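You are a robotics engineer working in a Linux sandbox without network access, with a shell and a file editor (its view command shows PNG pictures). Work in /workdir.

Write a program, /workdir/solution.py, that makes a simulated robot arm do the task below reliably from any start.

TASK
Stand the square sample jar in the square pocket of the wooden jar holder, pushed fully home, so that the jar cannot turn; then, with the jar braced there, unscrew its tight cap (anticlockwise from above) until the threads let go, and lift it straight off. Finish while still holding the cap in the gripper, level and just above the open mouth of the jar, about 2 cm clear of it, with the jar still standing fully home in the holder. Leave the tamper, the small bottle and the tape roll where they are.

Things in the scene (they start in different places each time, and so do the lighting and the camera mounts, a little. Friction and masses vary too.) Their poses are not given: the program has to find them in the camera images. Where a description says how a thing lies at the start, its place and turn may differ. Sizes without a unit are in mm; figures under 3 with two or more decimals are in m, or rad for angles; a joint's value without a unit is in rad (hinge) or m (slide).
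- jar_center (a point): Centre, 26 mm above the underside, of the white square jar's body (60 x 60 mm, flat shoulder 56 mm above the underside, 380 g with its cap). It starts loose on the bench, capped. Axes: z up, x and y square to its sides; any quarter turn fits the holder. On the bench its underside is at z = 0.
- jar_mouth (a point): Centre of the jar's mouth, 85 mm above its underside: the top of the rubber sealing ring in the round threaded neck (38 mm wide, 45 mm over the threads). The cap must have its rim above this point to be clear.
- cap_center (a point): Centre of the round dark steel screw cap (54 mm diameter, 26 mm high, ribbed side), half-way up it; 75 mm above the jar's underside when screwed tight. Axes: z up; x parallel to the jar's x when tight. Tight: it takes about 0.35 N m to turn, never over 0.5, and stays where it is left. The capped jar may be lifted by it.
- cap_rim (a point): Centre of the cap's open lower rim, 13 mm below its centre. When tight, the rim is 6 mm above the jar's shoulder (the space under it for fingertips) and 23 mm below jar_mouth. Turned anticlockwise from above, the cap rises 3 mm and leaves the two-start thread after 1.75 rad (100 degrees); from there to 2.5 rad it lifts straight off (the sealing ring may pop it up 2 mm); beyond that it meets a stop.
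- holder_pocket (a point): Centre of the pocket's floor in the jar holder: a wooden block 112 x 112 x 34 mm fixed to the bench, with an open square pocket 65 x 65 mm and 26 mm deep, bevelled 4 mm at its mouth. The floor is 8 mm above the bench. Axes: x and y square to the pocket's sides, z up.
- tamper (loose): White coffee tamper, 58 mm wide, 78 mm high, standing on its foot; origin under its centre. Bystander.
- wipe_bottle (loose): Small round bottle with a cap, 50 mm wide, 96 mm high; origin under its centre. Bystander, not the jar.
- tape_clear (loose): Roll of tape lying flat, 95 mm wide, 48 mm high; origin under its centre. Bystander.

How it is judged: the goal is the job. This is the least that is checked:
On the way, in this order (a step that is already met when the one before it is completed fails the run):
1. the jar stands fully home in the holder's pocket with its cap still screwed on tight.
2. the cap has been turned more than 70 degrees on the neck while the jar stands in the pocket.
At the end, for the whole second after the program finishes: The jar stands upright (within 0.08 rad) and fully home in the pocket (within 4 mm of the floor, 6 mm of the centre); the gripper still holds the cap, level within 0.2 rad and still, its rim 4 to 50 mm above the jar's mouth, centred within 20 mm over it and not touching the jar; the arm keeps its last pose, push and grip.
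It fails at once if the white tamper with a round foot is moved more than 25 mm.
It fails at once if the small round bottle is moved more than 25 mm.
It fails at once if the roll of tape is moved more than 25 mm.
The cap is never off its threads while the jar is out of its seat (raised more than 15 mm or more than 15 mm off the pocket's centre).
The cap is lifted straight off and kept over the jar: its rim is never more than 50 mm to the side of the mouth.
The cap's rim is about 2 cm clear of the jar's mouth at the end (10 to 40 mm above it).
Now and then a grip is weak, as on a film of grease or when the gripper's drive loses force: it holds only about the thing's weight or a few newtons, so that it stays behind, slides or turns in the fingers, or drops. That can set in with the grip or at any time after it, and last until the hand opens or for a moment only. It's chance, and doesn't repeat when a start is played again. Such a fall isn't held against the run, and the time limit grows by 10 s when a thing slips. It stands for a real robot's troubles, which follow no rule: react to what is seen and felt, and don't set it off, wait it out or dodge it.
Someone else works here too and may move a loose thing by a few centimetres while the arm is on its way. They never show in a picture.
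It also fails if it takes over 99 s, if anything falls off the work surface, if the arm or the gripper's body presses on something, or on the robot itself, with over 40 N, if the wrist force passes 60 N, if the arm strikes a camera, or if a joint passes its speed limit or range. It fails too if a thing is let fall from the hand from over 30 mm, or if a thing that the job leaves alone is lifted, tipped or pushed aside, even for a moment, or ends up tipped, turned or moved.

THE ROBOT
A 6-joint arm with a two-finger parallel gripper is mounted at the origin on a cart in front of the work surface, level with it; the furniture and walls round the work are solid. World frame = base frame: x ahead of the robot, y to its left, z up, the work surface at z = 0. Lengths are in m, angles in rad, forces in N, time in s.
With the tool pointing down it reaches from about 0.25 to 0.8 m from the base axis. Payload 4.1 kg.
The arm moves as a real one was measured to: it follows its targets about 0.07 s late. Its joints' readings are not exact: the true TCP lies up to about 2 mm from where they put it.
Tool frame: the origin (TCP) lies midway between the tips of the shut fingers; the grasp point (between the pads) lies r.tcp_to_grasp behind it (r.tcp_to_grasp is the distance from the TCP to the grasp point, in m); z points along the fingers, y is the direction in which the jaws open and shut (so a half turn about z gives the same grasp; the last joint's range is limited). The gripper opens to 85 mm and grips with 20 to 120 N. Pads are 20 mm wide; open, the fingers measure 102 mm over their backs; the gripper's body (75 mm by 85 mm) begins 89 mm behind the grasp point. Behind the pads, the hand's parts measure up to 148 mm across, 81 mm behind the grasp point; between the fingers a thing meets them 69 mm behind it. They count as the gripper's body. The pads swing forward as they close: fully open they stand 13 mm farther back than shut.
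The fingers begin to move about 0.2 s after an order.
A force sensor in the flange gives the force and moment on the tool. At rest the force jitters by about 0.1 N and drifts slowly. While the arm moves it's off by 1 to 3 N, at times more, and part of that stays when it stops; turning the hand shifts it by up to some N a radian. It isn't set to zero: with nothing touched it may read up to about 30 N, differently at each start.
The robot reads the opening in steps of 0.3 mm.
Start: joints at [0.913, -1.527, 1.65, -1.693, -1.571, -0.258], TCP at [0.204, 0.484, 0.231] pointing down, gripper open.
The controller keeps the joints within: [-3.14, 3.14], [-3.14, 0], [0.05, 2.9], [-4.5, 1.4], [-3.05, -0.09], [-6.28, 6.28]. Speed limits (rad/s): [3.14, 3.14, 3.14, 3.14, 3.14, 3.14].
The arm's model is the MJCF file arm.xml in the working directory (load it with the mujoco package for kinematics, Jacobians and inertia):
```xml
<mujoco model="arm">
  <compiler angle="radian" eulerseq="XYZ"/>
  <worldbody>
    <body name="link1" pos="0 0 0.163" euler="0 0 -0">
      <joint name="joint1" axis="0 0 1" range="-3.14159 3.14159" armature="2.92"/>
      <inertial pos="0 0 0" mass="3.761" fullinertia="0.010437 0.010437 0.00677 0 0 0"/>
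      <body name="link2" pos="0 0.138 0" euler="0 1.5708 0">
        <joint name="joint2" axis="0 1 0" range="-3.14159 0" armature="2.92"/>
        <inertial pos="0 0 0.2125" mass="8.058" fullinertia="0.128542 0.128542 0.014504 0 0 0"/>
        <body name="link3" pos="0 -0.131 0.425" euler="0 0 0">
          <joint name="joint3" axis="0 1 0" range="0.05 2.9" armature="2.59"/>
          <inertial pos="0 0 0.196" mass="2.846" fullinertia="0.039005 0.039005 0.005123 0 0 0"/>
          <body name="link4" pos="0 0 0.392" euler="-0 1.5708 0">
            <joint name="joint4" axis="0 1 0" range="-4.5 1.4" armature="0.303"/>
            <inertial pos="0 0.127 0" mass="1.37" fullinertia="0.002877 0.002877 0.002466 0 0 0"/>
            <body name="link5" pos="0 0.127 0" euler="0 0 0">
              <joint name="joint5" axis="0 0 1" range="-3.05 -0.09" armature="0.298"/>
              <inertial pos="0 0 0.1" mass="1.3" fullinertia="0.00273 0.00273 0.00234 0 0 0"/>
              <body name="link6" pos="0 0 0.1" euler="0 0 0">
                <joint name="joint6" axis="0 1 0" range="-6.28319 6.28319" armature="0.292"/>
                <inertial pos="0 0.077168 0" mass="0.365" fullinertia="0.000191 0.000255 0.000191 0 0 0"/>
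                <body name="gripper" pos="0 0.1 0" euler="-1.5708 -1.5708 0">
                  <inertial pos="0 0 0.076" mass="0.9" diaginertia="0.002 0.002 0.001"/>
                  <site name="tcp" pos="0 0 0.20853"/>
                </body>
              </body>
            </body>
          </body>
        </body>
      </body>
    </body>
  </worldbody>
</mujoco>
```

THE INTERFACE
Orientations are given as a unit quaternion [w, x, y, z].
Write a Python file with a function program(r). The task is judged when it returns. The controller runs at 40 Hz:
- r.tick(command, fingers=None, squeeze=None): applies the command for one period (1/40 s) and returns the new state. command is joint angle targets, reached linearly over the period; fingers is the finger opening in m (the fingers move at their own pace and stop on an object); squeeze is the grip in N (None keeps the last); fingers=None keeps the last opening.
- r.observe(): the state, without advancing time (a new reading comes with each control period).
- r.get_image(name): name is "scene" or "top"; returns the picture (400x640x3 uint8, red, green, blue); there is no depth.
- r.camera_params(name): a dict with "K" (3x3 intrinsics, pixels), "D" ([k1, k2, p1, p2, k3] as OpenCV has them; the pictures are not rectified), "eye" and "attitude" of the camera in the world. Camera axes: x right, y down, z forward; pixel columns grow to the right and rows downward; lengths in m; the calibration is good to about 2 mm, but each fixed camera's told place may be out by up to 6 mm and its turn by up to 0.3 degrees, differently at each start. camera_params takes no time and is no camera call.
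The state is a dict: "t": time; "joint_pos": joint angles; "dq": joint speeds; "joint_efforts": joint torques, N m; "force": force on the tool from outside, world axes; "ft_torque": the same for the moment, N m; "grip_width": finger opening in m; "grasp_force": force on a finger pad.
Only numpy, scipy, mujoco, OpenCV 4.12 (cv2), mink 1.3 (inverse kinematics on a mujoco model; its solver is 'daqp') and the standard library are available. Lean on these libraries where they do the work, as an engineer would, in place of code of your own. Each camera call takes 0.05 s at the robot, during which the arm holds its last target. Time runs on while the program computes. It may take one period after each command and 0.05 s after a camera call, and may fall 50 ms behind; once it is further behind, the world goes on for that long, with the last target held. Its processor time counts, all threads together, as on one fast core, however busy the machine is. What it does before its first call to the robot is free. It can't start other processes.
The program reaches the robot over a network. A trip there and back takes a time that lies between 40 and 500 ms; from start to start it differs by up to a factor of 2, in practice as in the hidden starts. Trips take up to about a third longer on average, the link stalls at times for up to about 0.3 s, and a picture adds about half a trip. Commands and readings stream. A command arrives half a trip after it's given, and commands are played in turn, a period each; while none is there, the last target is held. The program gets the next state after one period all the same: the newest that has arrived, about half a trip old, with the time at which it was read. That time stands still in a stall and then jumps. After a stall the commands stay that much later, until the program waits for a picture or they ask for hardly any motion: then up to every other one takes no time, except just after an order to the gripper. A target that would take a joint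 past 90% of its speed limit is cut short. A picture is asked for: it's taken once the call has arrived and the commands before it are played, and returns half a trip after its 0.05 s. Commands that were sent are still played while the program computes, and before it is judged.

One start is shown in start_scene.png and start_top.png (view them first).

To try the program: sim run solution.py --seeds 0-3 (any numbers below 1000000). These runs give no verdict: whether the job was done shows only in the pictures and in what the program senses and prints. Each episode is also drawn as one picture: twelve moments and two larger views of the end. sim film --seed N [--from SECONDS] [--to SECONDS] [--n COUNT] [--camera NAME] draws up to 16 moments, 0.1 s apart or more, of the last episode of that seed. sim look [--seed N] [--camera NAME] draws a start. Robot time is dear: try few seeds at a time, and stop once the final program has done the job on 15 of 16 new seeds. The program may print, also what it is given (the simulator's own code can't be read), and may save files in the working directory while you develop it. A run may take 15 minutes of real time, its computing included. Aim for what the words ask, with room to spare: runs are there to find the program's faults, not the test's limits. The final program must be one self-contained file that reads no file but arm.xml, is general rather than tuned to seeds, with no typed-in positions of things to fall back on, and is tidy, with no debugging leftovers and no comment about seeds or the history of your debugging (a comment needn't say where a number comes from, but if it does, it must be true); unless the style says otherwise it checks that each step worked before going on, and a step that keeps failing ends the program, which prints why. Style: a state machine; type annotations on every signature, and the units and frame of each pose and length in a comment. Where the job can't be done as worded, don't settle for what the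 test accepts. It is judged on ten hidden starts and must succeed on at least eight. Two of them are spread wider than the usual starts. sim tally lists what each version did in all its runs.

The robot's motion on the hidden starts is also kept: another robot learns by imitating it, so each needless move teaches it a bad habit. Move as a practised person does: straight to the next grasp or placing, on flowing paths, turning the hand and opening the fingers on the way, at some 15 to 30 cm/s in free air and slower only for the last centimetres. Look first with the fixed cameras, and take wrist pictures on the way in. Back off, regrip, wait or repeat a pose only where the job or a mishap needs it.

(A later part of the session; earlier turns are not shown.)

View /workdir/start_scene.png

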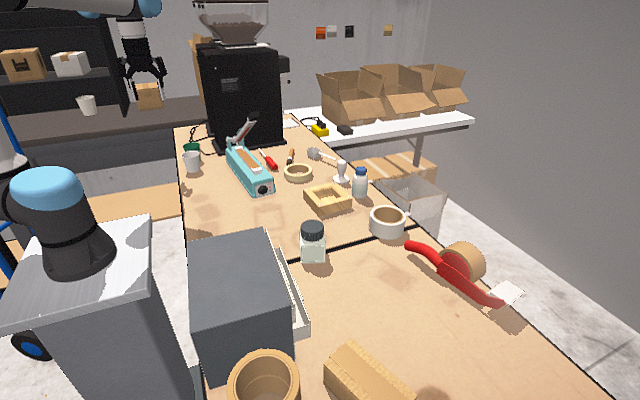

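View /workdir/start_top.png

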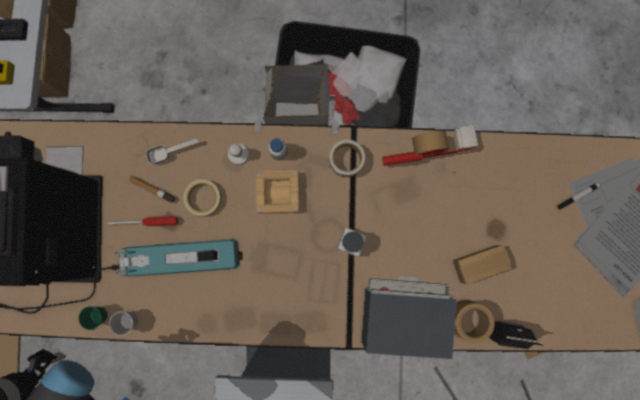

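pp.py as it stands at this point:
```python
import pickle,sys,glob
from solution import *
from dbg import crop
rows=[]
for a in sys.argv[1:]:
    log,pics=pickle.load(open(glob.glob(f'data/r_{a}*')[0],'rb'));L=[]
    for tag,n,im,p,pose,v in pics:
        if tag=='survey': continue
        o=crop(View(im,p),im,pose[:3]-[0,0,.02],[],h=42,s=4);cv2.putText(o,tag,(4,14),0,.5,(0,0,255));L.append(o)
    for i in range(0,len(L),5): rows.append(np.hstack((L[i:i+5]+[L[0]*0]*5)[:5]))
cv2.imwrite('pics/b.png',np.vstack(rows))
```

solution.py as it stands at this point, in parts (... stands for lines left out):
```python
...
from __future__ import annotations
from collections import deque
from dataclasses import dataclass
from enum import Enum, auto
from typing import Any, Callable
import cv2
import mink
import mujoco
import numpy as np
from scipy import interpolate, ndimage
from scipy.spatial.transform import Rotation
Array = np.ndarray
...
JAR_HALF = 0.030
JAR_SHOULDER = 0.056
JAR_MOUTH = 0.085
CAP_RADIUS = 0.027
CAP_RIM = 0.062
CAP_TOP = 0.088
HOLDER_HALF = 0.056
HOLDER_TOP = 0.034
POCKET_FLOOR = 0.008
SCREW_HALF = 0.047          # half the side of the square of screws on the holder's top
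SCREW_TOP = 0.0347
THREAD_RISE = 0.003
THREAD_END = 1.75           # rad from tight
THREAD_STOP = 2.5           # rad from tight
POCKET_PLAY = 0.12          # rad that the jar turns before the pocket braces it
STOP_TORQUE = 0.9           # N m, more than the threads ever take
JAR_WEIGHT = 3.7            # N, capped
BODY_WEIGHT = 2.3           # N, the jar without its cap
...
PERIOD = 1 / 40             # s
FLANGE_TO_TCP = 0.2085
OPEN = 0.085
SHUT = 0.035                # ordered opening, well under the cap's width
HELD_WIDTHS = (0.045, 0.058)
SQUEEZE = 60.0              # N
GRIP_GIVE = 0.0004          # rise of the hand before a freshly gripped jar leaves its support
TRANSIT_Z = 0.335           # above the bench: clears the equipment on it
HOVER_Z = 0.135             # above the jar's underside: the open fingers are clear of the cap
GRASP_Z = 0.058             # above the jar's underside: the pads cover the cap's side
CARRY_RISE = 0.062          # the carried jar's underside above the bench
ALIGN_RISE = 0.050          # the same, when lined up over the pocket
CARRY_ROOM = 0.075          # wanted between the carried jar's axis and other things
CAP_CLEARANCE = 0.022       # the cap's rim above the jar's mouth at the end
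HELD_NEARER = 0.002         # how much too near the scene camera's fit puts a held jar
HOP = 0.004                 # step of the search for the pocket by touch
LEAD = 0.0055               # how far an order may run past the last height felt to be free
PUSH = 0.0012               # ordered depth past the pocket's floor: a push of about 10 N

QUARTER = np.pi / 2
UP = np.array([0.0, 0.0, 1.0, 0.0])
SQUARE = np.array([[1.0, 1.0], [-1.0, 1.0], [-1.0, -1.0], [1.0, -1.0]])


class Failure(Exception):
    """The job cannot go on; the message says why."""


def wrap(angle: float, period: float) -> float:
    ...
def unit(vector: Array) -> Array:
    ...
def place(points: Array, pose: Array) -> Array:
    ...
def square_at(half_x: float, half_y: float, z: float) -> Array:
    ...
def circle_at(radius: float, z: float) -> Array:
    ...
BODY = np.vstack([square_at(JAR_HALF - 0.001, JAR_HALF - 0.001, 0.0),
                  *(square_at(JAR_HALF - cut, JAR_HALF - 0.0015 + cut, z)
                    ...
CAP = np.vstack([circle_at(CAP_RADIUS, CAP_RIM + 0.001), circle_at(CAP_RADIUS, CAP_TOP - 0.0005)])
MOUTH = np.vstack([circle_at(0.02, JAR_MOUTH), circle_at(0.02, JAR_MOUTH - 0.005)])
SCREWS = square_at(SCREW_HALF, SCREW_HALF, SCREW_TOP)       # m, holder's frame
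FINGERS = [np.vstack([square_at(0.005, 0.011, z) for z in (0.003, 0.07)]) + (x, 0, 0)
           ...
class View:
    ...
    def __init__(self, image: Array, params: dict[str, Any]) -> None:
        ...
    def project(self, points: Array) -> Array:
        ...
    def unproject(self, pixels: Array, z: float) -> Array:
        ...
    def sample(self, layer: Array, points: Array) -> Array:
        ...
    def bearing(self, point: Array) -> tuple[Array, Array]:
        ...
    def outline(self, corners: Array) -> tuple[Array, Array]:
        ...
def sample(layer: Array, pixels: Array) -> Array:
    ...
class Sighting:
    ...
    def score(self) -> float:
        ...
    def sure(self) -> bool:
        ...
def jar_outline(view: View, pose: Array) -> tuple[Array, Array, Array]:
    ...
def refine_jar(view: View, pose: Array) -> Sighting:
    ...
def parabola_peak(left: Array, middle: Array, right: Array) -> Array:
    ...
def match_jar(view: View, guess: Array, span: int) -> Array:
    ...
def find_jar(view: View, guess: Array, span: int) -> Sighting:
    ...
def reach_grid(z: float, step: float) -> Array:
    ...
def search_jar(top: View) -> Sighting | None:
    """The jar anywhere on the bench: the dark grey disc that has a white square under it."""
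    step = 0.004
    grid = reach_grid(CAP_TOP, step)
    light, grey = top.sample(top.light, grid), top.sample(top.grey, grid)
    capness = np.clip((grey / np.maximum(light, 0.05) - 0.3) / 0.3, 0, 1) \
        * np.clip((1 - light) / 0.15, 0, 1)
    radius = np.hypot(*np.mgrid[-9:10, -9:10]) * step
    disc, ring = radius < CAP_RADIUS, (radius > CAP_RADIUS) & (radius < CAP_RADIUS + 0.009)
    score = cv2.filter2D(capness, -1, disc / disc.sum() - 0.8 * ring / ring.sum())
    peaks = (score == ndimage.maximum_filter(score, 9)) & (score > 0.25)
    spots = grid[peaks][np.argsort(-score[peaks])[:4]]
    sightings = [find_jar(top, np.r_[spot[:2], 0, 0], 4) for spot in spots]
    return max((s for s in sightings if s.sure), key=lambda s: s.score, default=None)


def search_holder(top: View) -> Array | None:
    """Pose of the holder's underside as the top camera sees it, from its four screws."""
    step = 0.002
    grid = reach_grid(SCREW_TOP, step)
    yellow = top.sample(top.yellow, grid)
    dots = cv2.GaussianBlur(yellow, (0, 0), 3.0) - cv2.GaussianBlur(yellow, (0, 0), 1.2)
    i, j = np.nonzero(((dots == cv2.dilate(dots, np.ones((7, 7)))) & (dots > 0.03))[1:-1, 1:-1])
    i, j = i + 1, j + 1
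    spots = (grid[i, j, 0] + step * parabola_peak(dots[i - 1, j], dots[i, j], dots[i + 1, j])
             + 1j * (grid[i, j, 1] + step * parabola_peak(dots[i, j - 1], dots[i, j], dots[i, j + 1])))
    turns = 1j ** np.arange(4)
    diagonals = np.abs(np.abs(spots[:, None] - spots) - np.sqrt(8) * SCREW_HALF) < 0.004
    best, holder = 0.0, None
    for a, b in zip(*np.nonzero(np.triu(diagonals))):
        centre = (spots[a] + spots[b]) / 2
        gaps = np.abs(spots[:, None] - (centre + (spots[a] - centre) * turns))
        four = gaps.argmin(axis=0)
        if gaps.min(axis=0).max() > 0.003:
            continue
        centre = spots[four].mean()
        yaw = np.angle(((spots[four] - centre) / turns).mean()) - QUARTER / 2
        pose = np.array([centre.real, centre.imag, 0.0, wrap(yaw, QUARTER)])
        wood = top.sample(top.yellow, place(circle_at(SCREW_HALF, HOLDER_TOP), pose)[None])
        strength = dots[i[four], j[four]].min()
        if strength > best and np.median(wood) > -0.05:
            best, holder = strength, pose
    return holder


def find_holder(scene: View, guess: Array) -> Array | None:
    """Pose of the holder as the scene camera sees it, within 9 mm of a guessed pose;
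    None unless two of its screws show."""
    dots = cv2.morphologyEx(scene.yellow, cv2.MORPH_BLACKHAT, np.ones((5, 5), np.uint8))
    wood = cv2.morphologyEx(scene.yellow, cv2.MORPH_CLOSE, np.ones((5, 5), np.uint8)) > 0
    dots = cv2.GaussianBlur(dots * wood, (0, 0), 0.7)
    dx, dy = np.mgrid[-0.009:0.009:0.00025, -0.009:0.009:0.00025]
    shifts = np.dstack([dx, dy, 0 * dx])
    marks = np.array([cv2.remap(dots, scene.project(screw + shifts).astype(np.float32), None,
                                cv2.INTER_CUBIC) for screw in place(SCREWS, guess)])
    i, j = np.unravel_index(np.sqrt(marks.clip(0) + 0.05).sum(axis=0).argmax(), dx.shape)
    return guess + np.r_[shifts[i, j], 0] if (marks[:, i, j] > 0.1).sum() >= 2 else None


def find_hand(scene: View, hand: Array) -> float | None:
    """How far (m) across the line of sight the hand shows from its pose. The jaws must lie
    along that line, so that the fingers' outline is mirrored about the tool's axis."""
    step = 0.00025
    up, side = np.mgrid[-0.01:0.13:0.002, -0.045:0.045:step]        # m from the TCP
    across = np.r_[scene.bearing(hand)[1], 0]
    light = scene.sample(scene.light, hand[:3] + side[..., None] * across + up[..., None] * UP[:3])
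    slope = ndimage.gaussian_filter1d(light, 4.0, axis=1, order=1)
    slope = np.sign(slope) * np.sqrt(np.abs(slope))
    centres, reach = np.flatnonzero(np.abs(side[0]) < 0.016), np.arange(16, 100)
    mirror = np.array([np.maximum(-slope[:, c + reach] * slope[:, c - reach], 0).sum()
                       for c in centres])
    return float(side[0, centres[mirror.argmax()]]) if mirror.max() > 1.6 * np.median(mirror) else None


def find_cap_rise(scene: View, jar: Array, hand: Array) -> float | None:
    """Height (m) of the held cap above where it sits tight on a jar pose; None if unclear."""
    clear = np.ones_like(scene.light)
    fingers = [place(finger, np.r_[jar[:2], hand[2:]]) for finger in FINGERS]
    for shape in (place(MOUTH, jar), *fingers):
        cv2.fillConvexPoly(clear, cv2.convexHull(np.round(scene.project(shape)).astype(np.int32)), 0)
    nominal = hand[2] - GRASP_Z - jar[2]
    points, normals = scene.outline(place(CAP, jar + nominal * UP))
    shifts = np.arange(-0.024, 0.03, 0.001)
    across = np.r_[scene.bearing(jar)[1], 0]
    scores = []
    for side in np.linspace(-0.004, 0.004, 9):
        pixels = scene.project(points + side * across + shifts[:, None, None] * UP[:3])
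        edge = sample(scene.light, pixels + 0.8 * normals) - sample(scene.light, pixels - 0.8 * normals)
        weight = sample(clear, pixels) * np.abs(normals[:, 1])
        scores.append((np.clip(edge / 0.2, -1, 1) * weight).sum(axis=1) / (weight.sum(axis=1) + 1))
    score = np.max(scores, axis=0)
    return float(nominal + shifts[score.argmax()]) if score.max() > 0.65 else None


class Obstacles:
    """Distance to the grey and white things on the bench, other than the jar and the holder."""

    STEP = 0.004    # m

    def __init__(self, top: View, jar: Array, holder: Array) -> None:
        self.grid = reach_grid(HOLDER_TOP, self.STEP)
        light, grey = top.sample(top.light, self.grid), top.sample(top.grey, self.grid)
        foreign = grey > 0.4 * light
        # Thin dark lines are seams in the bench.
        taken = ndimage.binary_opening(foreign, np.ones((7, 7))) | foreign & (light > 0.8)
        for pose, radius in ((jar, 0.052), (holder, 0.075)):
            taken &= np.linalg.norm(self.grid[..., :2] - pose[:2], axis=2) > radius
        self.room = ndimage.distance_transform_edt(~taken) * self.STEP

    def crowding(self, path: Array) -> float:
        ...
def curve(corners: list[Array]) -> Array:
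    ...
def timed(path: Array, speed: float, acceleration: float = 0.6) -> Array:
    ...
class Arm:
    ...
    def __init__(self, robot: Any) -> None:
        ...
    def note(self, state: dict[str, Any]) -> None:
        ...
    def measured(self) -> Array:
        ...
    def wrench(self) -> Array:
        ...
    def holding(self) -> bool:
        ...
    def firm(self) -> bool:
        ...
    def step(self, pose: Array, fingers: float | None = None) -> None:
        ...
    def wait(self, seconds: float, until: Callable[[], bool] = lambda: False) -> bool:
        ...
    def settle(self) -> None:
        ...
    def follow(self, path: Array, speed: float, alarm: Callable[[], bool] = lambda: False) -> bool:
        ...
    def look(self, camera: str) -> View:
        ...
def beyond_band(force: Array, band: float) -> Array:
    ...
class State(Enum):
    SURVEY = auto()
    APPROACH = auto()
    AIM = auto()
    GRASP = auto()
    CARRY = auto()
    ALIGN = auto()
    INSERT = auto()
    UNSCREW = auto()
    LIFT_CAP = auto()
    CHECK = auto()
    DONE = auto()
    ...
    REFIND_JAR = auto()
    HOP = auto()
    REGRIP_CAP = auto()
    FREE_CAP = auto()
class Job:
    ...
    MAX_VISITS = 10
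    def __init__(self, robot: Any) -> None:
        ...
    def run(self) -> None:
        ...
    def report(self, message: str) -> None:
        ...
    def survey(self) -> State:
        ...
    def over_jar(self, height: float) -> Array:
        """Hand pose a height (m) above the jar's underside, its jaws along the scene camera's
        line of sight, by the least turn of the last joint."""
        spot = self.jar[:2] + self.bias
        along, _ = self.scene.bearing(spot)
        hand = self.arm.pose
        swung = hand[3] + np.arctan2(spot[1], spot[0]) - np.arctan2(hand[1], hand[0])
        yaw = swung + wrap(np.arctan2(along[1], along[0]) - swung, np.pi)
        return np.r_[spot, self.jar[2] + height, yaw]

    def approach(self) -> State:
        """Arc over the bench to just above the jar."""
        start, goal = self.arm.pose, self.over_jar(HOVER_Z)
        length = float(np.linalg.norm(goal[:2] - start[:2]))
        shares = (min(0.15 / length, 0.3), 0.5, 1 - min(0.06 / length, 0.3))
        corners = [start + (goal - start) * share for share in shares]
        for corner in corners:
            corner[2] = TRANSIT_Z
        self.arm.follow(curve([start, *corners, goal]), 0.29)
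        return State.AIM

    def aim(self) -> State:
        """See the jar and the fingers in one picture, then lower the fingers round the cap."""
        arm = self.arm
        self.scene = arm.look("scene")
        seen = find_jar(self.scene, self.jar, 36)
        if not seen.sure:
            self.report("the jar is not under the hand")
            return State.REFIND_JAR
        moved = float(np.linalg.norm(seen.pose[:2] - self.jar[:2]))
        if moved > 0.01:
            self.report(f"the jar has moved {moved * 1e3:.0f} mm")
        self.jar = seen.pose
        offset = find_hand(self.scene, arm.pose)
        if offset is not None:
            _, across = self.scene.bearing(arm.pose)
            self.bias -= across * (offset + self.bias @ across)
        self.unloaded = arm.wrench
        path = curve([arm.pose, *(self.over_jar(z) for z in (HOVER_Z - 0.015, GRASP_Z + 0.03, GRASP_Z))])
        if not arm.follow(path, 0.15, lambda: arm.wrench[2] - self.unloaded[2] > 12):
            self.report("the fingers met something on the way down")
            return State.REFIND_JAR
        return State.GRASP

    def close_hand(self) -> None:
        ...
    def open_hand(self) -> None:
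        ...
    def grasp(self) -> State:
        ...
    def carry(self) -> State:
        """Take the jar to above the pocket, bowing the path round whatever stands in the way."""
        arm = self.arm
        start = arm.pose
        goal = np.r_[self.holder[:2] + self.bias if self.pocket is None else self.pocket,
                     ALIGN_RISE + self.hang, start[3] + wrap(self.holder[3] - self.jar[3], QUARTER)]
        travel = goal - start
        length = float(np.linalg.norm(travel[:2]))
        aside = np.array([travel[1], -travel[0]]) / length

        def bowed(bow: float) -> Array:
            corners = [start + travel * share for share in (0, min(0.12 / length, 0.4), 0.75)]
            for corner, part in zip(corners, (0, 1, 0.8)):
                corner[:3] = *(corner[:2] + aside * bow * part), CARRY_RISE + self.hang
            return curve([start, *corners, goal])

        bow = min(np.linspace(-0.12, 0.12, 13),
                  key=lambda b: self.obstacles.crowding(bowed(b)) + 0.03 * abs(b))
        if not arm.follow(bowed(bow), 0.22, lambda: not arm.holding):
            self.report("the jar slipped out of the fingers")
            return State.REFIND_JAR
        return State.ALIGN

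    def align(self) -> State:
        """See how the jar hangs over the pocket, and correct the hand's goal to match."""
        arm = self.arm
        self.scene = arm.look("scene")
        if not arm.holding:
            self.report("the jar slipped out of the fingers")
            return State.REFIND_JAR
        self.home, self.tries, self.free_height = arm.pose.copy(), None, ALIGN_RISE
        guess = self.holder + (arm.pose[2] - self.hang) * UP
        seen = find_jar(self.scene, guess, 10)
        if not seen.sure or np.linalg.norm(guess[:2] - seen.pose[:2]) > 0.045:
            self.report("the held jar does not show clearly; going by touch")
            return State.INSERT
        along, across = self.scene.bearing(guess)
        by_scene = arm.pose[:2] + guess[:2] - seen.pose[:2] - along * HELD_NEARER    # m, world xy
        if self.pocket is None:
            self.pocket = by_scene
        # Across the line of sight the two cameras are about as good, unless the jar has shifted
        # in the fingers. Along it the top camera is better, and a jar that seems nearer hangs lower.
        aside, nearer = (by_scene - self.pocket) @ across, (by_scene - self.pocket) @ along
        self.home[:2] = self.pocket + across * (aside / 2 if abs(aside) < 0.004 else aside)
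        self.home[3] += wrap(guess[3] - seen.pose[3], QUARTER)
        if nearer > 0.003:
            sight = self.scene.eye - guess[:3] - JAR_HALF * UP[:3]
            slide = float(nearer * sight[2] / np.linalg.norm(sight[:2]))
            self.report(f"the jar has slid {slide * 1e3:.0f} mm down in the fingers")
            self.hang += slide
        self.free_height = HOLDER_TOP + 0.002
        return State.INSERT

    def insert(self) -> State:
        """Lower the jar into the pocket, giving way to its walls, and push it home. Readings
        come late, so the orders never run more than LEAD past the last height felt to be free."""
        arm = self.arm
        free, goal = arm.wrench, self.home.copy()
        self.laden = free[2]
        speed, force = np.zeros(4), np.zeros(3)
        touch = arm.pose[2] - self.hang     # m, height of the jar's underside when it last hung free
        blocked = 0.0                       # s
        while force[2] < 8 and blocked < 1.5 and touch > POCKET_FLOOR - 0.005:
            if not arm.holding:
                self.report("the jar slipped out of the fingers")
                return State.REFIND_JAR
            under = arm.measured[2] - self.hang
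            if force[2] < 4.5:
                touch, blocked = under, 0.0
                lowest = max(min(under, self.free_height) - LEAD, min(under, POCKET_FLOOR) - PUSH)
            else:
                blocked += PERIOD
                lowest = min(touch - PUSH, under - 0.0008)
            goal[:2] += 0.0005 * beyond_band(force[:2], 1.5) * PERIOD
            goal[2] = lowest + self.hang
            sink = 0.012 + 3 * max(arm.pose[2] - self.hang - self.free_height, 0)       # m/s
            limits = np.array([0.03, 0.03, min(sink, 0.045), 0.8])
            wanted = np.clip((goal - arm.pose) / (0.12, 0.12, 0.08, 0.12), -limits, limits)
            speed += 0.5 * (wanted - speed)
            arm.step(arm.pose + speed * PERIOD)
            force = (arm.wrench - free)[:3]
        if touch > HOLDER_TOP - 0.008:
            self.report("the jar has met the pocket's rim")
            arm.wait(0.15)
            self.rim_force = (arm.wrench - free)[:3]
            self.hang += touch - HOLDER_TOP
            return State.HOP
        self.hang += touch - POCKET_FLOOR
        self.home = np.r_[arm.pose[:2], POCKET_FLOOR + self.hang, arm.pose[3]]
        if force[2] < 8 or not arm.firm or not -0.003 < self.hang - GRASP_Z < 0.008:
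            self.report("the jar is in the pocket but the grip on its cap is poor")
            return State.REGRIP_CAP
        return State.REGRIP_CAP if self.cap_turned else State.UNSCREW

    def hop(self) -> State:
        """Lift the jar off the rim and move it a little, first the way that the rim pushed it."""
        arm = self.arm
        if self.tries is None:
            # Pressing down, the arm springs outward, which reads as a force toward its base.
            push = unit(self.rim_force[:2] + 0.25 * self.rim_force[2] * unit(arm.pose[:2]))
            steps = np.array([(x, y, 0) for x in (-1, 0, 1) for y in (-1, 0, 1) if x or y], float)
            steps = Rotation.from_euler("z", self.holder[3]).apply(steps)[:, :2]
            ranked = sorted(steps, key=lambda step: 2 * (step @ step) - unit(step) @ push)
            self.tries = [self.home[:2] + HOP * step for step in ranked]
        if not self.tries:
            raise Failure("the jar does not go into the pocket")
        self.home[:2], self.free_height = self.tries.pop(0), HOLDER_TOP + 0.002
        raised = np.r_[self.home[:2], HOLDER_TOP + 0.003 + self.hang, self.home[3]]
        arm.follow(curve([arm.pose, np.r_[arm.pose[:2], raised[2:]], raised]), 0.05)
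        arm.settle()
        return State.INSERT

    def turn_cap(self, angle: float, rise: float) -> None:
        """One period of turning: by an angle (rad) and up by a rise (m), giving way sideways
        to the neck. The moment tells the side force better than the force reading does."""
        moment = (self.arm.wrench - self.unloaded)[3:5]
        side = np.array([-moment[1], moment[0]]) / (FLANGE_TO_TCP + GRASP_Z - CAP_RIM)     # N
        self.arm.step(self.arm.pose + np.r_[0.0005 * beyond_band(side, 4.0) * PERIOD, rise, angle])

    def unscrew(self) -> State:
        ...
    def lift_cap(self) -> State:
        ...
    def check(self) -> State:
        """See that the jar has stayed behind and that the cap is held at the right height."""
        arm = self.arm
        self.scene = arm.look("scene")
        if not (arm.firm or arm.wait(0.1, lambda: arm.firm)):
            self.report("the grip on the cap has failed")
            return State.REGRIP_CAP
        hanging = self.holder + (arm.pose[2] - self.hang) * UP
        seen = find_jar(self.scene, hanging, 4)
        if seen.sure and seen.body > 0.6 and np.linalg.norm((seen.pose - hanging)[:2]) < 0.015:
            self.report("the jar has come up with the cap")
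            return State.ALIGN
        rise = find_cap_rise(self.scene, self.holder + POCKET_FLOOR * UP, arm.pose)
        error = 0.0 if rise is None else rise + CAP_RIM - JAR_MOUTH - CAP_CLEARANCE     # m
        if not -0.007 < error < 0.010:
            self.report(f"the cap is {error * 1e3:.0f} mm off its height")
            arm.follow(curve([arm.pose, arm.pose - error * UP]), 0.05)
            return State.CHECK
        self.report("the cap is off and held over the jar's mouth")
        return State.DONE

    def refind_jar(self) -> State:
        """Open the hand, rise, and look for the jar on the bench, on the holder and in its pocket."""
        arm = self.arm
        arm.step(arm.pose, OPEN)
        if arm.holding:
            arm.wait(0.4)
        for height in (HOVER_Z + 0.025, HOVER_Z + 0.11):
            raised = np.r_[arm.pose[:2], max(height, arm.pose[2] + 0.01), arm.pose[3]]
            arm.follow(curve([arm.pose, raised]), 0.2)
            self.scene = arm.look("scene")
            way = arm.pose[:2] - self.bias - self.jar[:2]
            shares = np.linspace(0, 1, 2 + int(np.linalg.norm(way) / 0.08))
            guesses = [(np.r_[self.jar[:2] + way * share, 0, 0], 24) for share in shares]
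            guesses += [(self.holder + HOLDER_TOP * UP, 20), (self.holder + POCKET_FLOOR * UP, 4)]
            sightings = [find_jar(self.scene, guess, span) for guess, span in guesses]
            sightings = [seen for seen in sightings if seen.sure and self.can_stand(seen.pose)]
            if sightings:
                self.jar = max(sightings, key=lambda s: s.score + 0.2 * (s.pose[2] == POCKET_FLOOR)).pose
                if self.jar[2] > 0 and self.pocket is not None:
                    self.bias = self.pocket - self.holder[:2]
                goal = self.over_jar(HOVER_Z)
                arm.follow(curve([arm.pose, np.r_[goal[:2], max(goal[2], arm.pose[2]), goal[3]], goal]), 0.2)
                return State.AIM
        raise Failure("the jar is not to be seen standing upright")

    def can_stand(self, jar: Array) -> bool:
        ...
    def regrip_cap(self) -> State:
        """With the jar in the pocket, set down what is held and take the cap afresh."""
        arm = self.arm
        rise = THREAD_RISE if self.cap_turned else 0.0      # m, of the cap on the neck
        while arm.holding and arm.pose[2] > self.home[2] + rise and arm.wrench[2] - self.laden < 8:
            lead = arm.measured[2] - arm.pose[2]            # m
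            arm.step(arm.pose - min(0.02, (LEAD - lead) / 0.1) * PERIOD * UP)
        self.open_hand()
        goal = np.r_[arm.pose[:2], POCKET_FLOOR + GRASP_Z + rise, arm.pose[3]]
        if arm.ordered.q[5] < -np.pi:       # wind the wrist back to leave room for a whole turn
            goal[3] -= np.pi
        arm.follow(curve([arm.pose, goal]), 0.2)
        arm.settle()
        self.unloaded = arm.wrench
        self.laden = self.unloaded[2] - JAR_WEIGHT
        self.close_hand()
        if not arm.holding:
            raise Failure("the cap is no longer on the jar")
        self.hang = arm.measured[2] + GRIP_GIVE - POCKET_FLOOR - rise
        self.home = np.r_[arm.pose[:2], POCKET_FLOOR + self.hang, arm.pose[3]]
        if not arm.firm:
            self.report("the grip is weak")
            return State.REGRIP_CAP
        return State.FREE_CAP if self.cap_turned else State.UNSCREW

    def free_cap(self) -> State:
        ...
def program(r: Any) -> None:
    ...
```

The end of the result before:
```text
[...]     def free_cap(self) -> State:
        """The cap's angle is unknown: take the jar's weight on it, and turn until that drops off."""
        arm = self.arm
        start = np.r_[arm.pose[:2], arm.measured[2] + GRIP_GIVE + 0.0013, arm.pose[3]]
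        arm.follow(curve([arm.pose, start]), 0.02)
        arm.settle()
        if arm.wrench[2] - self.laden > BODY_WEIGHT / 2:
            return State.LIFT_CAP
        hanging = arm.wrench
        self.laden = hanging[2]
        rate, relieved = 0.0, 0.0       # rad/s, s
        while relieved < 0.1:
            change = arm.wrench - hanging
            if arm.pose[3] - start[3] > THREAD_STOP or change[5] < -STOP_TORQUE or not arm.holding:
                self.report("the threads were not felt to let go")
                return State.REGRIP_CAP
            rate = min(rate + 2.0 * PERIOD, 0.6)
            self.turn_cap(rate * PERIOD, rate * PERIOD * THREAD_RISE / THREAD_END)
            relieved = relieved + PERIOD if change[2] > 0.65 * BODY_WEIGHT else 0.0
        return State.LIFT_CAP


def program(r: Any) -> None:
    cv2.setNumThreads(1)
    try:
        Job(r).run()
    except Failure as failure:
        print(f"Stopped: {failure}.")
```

```bash
cd /workdir; python - <<'E'
import pickle,glob,cv2,numpy as np
L=[]
for f in sorted(glob.glob('data/r_*')):
    log,pics=pickle.load(open(f,'rb'));S=[p[2] for p in pics if p[1]=='scene']
    a,b=[cv2.cvtColor(x[120:270,250:460],cv2.COLOR_RGB2GRAY) for x in (S[0],S[-1])]
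    L.append(np.dstack([b,b,a]))
print(len(L))
while len(L)%8:L.append(L[0]*0)
cv2.imwrite('pics/b.png',np.vstack([np.hstack(L[i:i+8]) for i in range(0,len(L),8)]))
E
```

View /workdir/pics/b.png

```text
27
```

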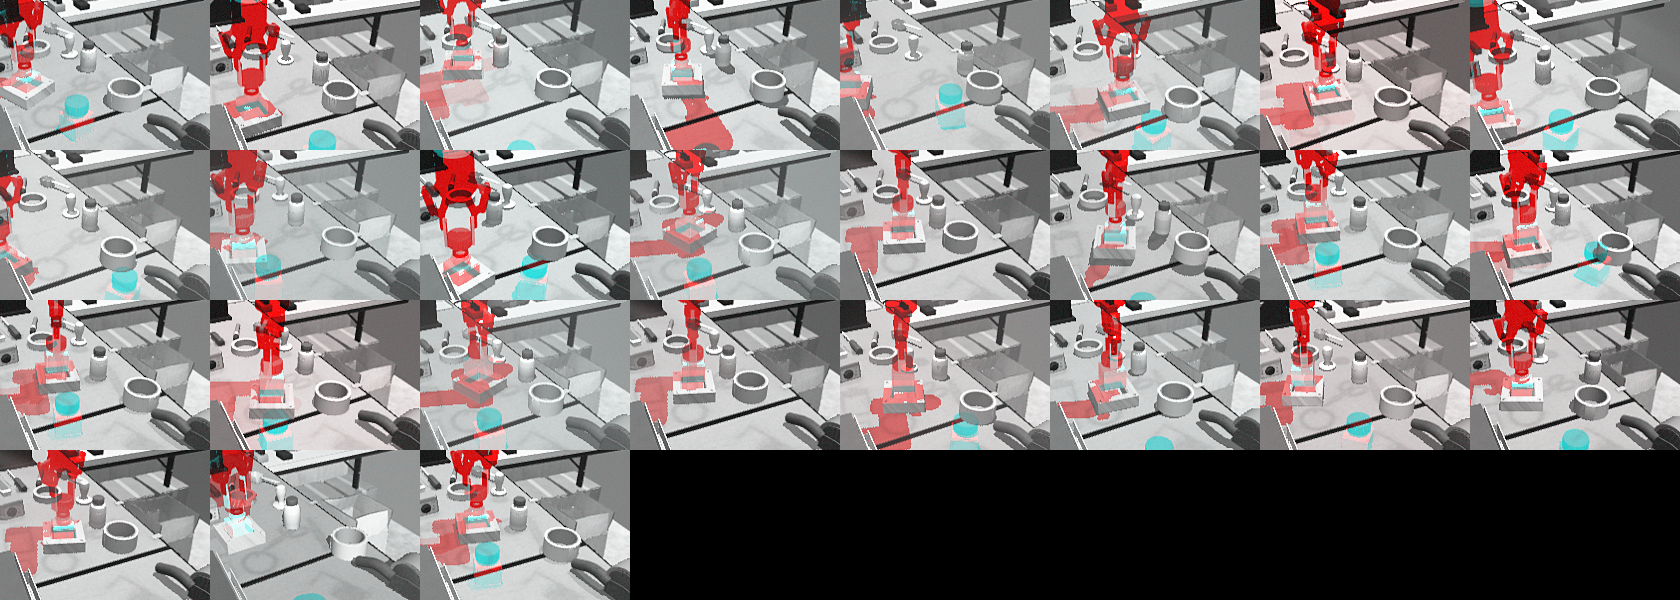

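```bash
cd /workdir; python - <<'E'
s=open('solution.py').read()
def rep(a,b,n=1):
    global s
    assert s.count(a)==n,(a,s.count(a)); s=s.replace(a,b)
rep("HOP = 0.004                 #","HOP_STEP = 0.004            #");rep("HOP * step","HOP_STEP * step")
rep("PUSH = 0.0012               # ordered depth past the pocket's floor: a push of about 10 N\n",
"""PUSH = 0.0012               # ordered depth past the pocket's floor: a push of about 10 N
TOUCH_FORCE = 4.5           # N: above this the jar is touching something
PRESS_FORCE = 8.0           # N: above this it is pressed down on it
GIVE_WAY = 0.0005           # m/s sideways for each N of side force
""")
rep("force[2] < 8 ","force[2] < PRESS_FORCE ",2);rep("force[2] < 4.5","force[2] < TOUCH_FORCE");rep("0.0005 * beyond_band","GIVE_WAY * beyond_band",2)
rep('''        while arm.holding and arm.pose[2] > self.home[2] + rise and arm.wrench[2] - self.laden < 8:
''','''        while (arm.holding and arm.pose[2] > self.home[2] + rise
               and arm.wrench[2] - self.laden < PRESS_FORCE):
''')
rep('''        error = 0.0 if rise is None else rise + CAP_RIM - JAR_MOUTH - CAP_CLEARANCE     # m
''','''        if rise is None:
            self.report("the cap is off and held over the jar; its height does not show clearly")
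            return State.DONE
        error = rise + CAP_RIM - JAR_MOUTH - CAP_CLEARANCE      # m
''')
rep('''        self.report("the cap is off and held over the jar's mouth")''','''        self.report(f"the cap is off and held {(CAP_CLEARANCE + error) * 1e3:.0f} mm above the jar's mouth")''')
rep("    step = 0.004\n","    step = 0.004    # m\n");rep("    step = 0.002\n","    step = 0.002    # m\n");rep("    step = 0.00025\n","    step = 0.00025  # m\n")
rep("    dx, dy = np.mgrid[-0.009:0.009:0.00025, -0.009:0.009:0.00025]\n","    dx, dy = np.mgrid[-0.009:0.009:0.00025, -0.009:0.009:0.00025]       # m, world\n")
rep("    nominal = hand[2] - GRASP_Z - jar[2]\n","    nominal = hand[2] - GRASP_Z - jar[2]        # m\n")
rep("    shifts = np.arange(-0.024, 0.03, 0.001)\n","    shifts = np.arange(-0.024, 0.03, 0.001)     # m, upward\n")
rep("        length = float(np.linalg.norm(goal[:2] - start[:2]))\n","        length = float(np.linalg.norm(goal[:2] - start[:2]))    # m\n")
rep("        length = float(np.linalg.norm(travel[:2]))\n","        length = float(np.linalg.norm(travel[:2]))      # m\n")
rep("        def bowed(bow: float) -> Array:\n",'        def bowed(bow: float) -> Array:\n            """Hand poses of the carry, drawn aside by a bow (m)."""\n')
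rep("        spot = self.jar[:2] + self.bias\n","        spot = self.jar[:2] + self.bias     # m, world xy\n")
rep("        moved = float(np.linalg.norm(seen.pose[:2] - self.jar[:2]))\n","        moved = float(np.linalg.norm(seen.pose[:2] - self.jar[:2]))     # m\n")
rep("            under = arm.measured[2] - self.hang\n","            under = arm.measured[2] - self.hang     # m, height of the jar's underside\n")
rep("            limits = np.array([0.03, 0.03, min(sink, 0.045), 0.8])\n","            limits = np.array([0.03, 0.03, min(sink, 0.045), 0.8])                      # m/s, rad/s\n")
rep("            way = arm.pose[:2] - self.bias - self.jar[:2]\n","            way = arm.pose[:2] - self.bias - self.jar[:2]       # m, xy: from the jar's last place\n")
rep("            slide = float(nearer * sight[2] / np.linalg.norm(sight[:2]))\n","            slide = float(nearer * sight[2] / np.linalg.norm(sight[:2]))    # m\n")
rep('''    def __init__(self, top: View, jar: Array, holder: Array) -> None:
''','''    def __init__(self, top: View, jar: Array, holder: Array) -> None:
        """The jar's and the holder's poses are as the top camera sees them."""
''')
open('solution.py','w').write(s)
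E
sed -n '1,85p' solution.py; awk 'length>110' solution.py; sim run solution.py --seeds 100-107
```

```text
"""Stand the sample jar in its holder, unscrew the cap and hold it just above the mouth.

The jar is taken by its cap, so one grip serves to carry, seat, unscrew and lift.

Units are m, rad, N and s unless a comment says px. Positions are in the world (base)
frame. A "pose" is [x, y, z, yaw] in that frame:
  hand pose  the TCP with the tool pointing down; yaw is the direction of the jaws' travel
  jar pose   the centre of the jar's underside; yaw is the direction of a side
Each camera's told place is a few mm out, so a position "as the scene camera sees it" is
only compared with others from that camera or with the hand in the same camera's pictures.
"""
from __future__ import annotations

from collections import deque
from dataclasses import dataclass
from enum import Enum, auto
from typing import Any, Callable

import cv2
import mink
import mujoco
import numpy as np
from scipy import interpolate, ndimage
from scipy.spatial.transform import Rotation

Array = np.ndarray

# The things, in m; heights are above each thing's underside.
JAR_HALF = 0.030
JAR_SHOULDER = 0.056
JAR_MOUTH = 0.085
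CAP_RADIUS = 0.027
CAP_RIM = 0.062
CAP_TOP = 0.088
HOLDER_HALF = 0.056
HOLDER_TOP = 0.034
POCKET_FLOOR = 0.008
SCREW_HALF = 0.047          # half the side of the square of screws on the holder's top
SCREW_TOP = 0.0347
THREAD_RISE = 0.003
THREAD_END = 1.75           # rad from tight
THREAD_STOP = 2.5           # rad from tight
POCKET_PLAY = 0.12          # rad that the jar turns before the pocket braces it
STOP_TORQUE = 0.9           # N m, more than the threads ever take
JAR_WEIGHT = 3.7            # N, capped
BODY_WEIGHT = 2.3           # N, the jar without its cap

# The hand; heights are of the TCP, in m.
PERIOD = 1 / 40             # s
FLANGE_TO_TCP = 0.2085
OPEN = 0.085
SHUT = 0.035                # ordered opening, well under the cap's width
HELD_WIDTHS = (0.045, 0.058)
SQUEEZE = 60.0              # N
GRIP_GIVE = 0.0004          # rise of the hand before a freshly gripped jar leaves its support
TRANSIT_Z = 0.335           # above the bench: clears the equipment on it
HOVER_Z = 0.135             # above the jar's underside: the open fingers are clear of the cap
GRASP_Z = 0.058             # above the jar's underside: the pads cover the cap's side
CARRY_RISE = 0.062          # the carried jar's underside above the bench
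ALIGN_RISE = 0.050          # the same, when lined up over the pocket
CARRY_ROOM = 0.075          # wanted between the carried jar's axis and other things
CAP_CLEARANCE = 0.022       # the cap's rim above the jar's mouth at the end
HELD_NEARER = 0.002         # how much too near the scene camera's fit puts a held jar
HOP_STEP = 0.004            # step of the search for the pocket by touch
LEAD = 0.0055               # how far an order may run past the last height felt to be free
PUSH = 0.0012               # ordered depth past the pocket's floor: a push of about 10 N
TOUCH_FORCE = 4.5           # N: above this the jar is touching something
PRESS_FORCE = 8.0           # N: above this it is pressed down on it
GIVE_WAY = 0.0005           # m/s sideways for each N of side force

QUARTER = np.pi / 2
UP = np.array([0.0, 0.0, 1.0, 0.0])
SQUARE = np.array([[1.0, 1.0], [-1.0, 1.0], [-1.0, -1.0], [1.0, -1.0]])


class Failure(Exception):
    """The job cannot go on; the message says why."""


def wrap(angle: float, period: float) -> float:
    """The angle (rad) brought to within half a period of zero."""
    return (angle + period / 2) % period - period / 2


def unit(vector: Array) -> Array:
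seed 100: ran (19.88 s, 0.28 s of it while the program computed)
  peaks (forces smoothed over 0.04 s; joint_speed as a share of its limit): {'wrist_N': 10.65, 'joint_speed': 0.45}
  printed:
     18.4 s: the cap is off and held over the jar; its height does not show clearly
seed 101: ran (20.27 s, 0.29 s of it while the program computed)
  peaks (forces smoothed over 0.04 s; joint_speed as a share of its limit): {'wrist_N': 11.01, 'joint_speed': 0.45}
  printed:
     11.5 s: the jar has slid 4 mm down in the fingers
     18.8 s: the cap is off and held 19 mm above the jar's mouth
seed 102: ran (21.33 s, 0.28 s of it while the program computed)
  peaks (forces smoothed over 0.04 s; joint_speed as a share of its limit): {'wrist_N': 10.47, 'joint_speed': 0.45}
  printed:
     19.9 s: the cap is off and held 20 mm above the jar's mouth
seed 103: ran (31.82 s, 0.33 s of it while the program computed)
  peaks (forces smoothed over 0.04 s; joint_speed as a share of its limit): {'wrist_N': 36.2, 'joint_speed': 0.26}
  printed:
     12.9 s: the jar has met the pocket's rim
     14.9 s: the jar has met the pocket's rim
     17.0 s: the jar has met the pocket's rim
     19.2 s: the jar has met the pocket's rim
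     21.3 s: the jar has met the pocket's rim
     23.4 s: the jar has met the pocket's rim
     25.6 s: the jar has met the pocket's rim
     27.7 s: the jar has met the pocket's rim
     29.9 s: the jar has met the pocket's rim
    Stopped: the jar does not go into the pocket.
seed 104: ran (23.47 s, 0.29 s of it while the program computed)
  peaks (forces smoothed over 0.04 s; joint_speed as a share of its limit): {'wrist_N': 10.44, 'joint_speed': 0.45}
  printed:
      9.1 s: the grip is weak
     22.0 s: the cap is off and held 17 mm above the jar's mouth
seed 105: ran (20.68 s, 0.24 s of it while the program computed)
  peaks (forces smoothed over 0.04 s; joint_speed as a share of its limit): {'wrist_N': 10.7, 'joint_speed': 0.45}
  printed:
     19.2 s: the cap is off and held 20 mm above the jar's mouth
seed 106: ran (21.8 s, 0.35 s of it while the program computed)
  peaks (forces smoothed over 0.04 s; joint_speed as a share of its limit): {'wrist_N': 10.03, 'joint_speed': 0.45}
  printed:
     20.3 s: the cap is off and held 22 mm above the jar's mouth
seed 107: ran (21.49 s, 0.31 s of it while the program computed)
  peaks (forces smoothed over 0.04 s; joint_speed as a share of its limit): {'wrist_N': 10.65, 'joint_speed': 0.45}
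  printed:
     20.0 s: the cap is off and held 19 mm above the jar's mouth
seed 100 drawn, picture: /workdir/pics/film_59_100.png
seed 101 drawn, picture: /workdir/pics/film_59_101.png
seed 102 drawn, picture: /workdir/pics/film_59_102.png
seed 103 drawn, picture: /workdir/pics/film_59_103.png
seed 104 drawn, picture: /workdir/pics/film_59_104.png
seed 105 drawn, picture: /workdir/pics/film_59_105.png
seed 106 drawn, picture: /workdir/pics/film_59_106.png
seed 107 drawn, picture: /workdir/pics/film_59_107.png
8 run
```

View /workdir/pics/film_59_103.png

```bash
cd /workdir; cat solution.py wrap.py > dev.py; sim run dev.py --seeds 103 | tee o1; f=$(grep -o 'r_[0-9.]*[0-9]' o1 | cut -c3-); python pp.py $f; python - <<E
import pickle
from solution import *
np.set_printoptions(precision=4,suppress=True,linewidth=220)
log,pics=pickle.load(open('data/r_$f.pkl','rb'))
T=View(*pics[0][2:4]);S=View(*pics[1][2:4]);J=search_jar(T);H=search_holder(T);print(J,H,find_jar(S,J.pose,9))
for tag,n,im,p,pose,v in pics[2:]:
    S=View(im,p);g=v['jar'] if tag!='align' else v['holder']+(pose[2]-v['hang'])*UP
    print(tag,pose,find_jar(S,g,10),find_hand(S,pose),{k:v[k] for k in('bias','holder','pocket') if k in v})
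E
```

View /workdir/pics/b.png

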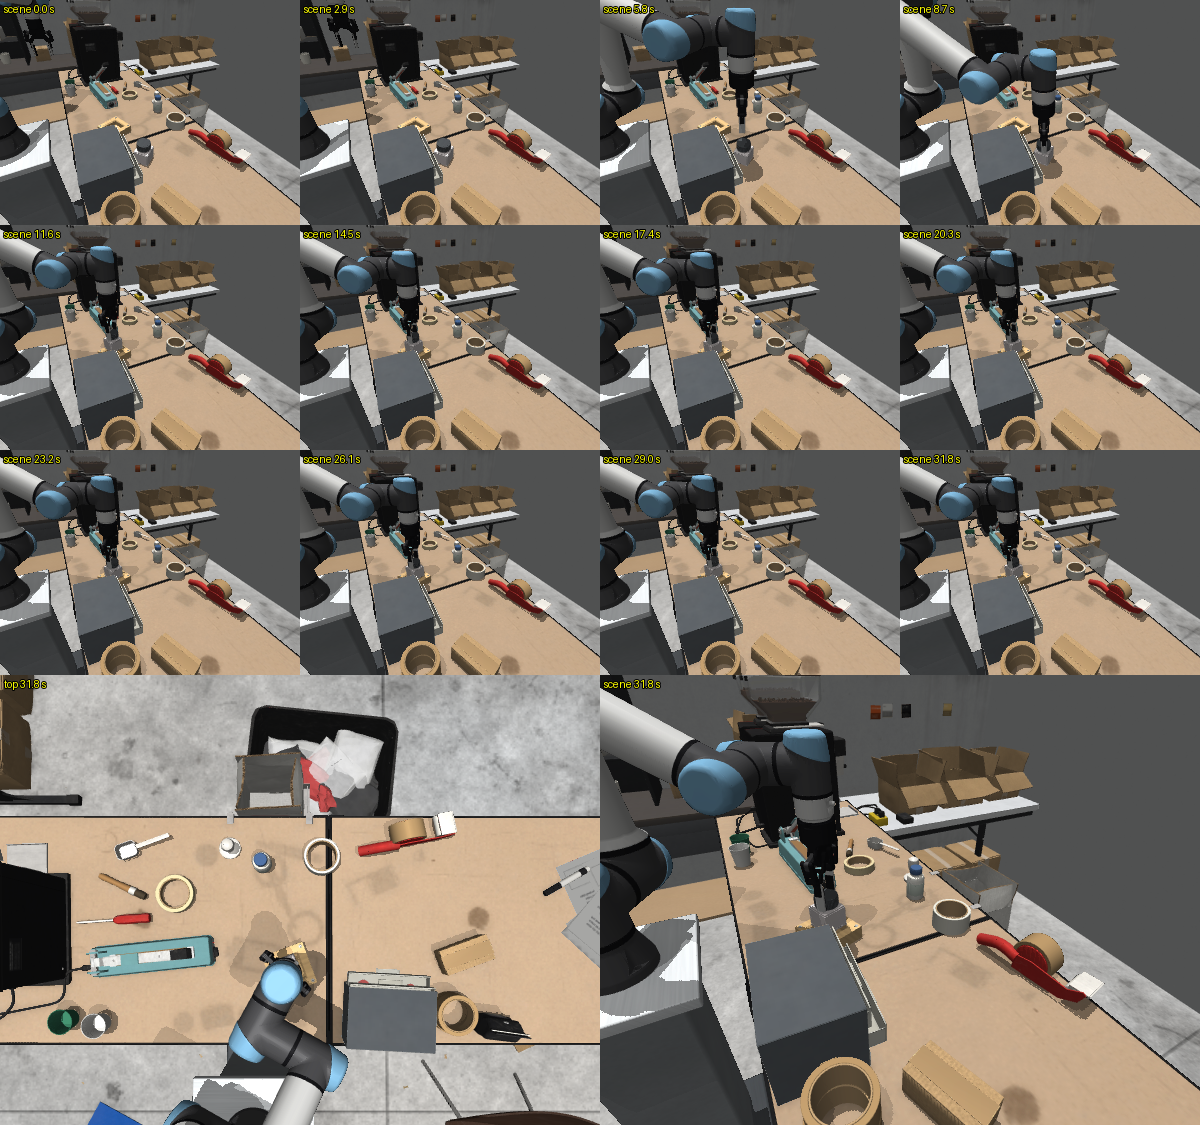

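```text
seed 103: ran (32.07 s, 0.32 s of it while the program computed)
  peaks (forces smoothed over 0.04 s; joint_speed as a share of its limit): {'wrist_N': 36.43, 'joint_speed': 0.26}
  printed:
     12.8 s: the jar has met the pocket's rim
     14.9 s: the jar has met the pocket's rim
     17.1 s: the jar has met the pocket's rim
     19.4 s: the jar has met the pocket's rim
     21.5 s: the jar has met the pocket's rim
     23.6 s: the jar has met the pocket's rim
     25.8 s: the jar has met the pocket's rim
     27.9 s: the jar has met the pocket's rim
     30.1 s: the jar has met the pocket's rim
    Stopped: the jar does not go into the pocket.
    data/r_23944.931.pkl survey@0.0 approach@1.2 aim@5.6 grasp@7.3 carry@8.7 align@10.7 insert@11.4 hop@13.0 insert@14.1 hop@15.0 insert@16.2 hop@17.2 insert@18.6 hop@19.5 insert@20.6 hop@21.7 insert@22.8 hop@23.8 insert@24.9 hop@26.0 insert@27.1 hop@28.1 insert@29.2 hop@30.3
seed 103 drawn, picture: /workdir/pics/film_60_103.png
1 run
Sighting(pose=array([ 0.4892, -0.303 ,  0.    ,  0.6082]), cap=0.8463171943880226, body=0.5741321266555246) [ 0.4372 -0.084   0.      0.3607] Sighting(pose=array([ 0.4836, -0.3211,  0.    ,  0.6934]), cap=0.6455731305989104, body=0.7234534816842451)
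aim [ 0.4864 -0.312   0.135  -2.0161] Sighting(pose=array([ 0.4837, -0.3209,  0.    ,  0.6807]), cap=0.6451372410108287, body=0.734761243480413) 0.0 {'bias': array([0.0028, 0.009 ]), 'holder': array([ 0.4322, -0.1048,  0.    ,  0.3607])}
grasp [ 0.4877 -0.3125  0.058  -2.0189] Sighting(pose=array([ 0.4841, -0.3205,  0.    ,  0.6856]), cap=0.5775342123781589, body=0.7453723460339273) 0.0002500000000000002 {'bias': array([0.004 , 0.0084]), 'holder': array([ 0.4322, -0.1048,  0.    ,  0.3607])}
align [ 0.4353 -0.094   0.1091 -2.3438] Sighting(pose=array([ 0.4319, -0.1035,  0.05  ,  0.3067]), cap=0.5253421397158198, body=0.792836009789717) None {'bias': array([0.0036, 0.0081]), 'holder': array([ 0.4322, -0.1048,  0.    ,  0.3607]), 'pocket': array([ 0.4353, -0.094 ])}
```

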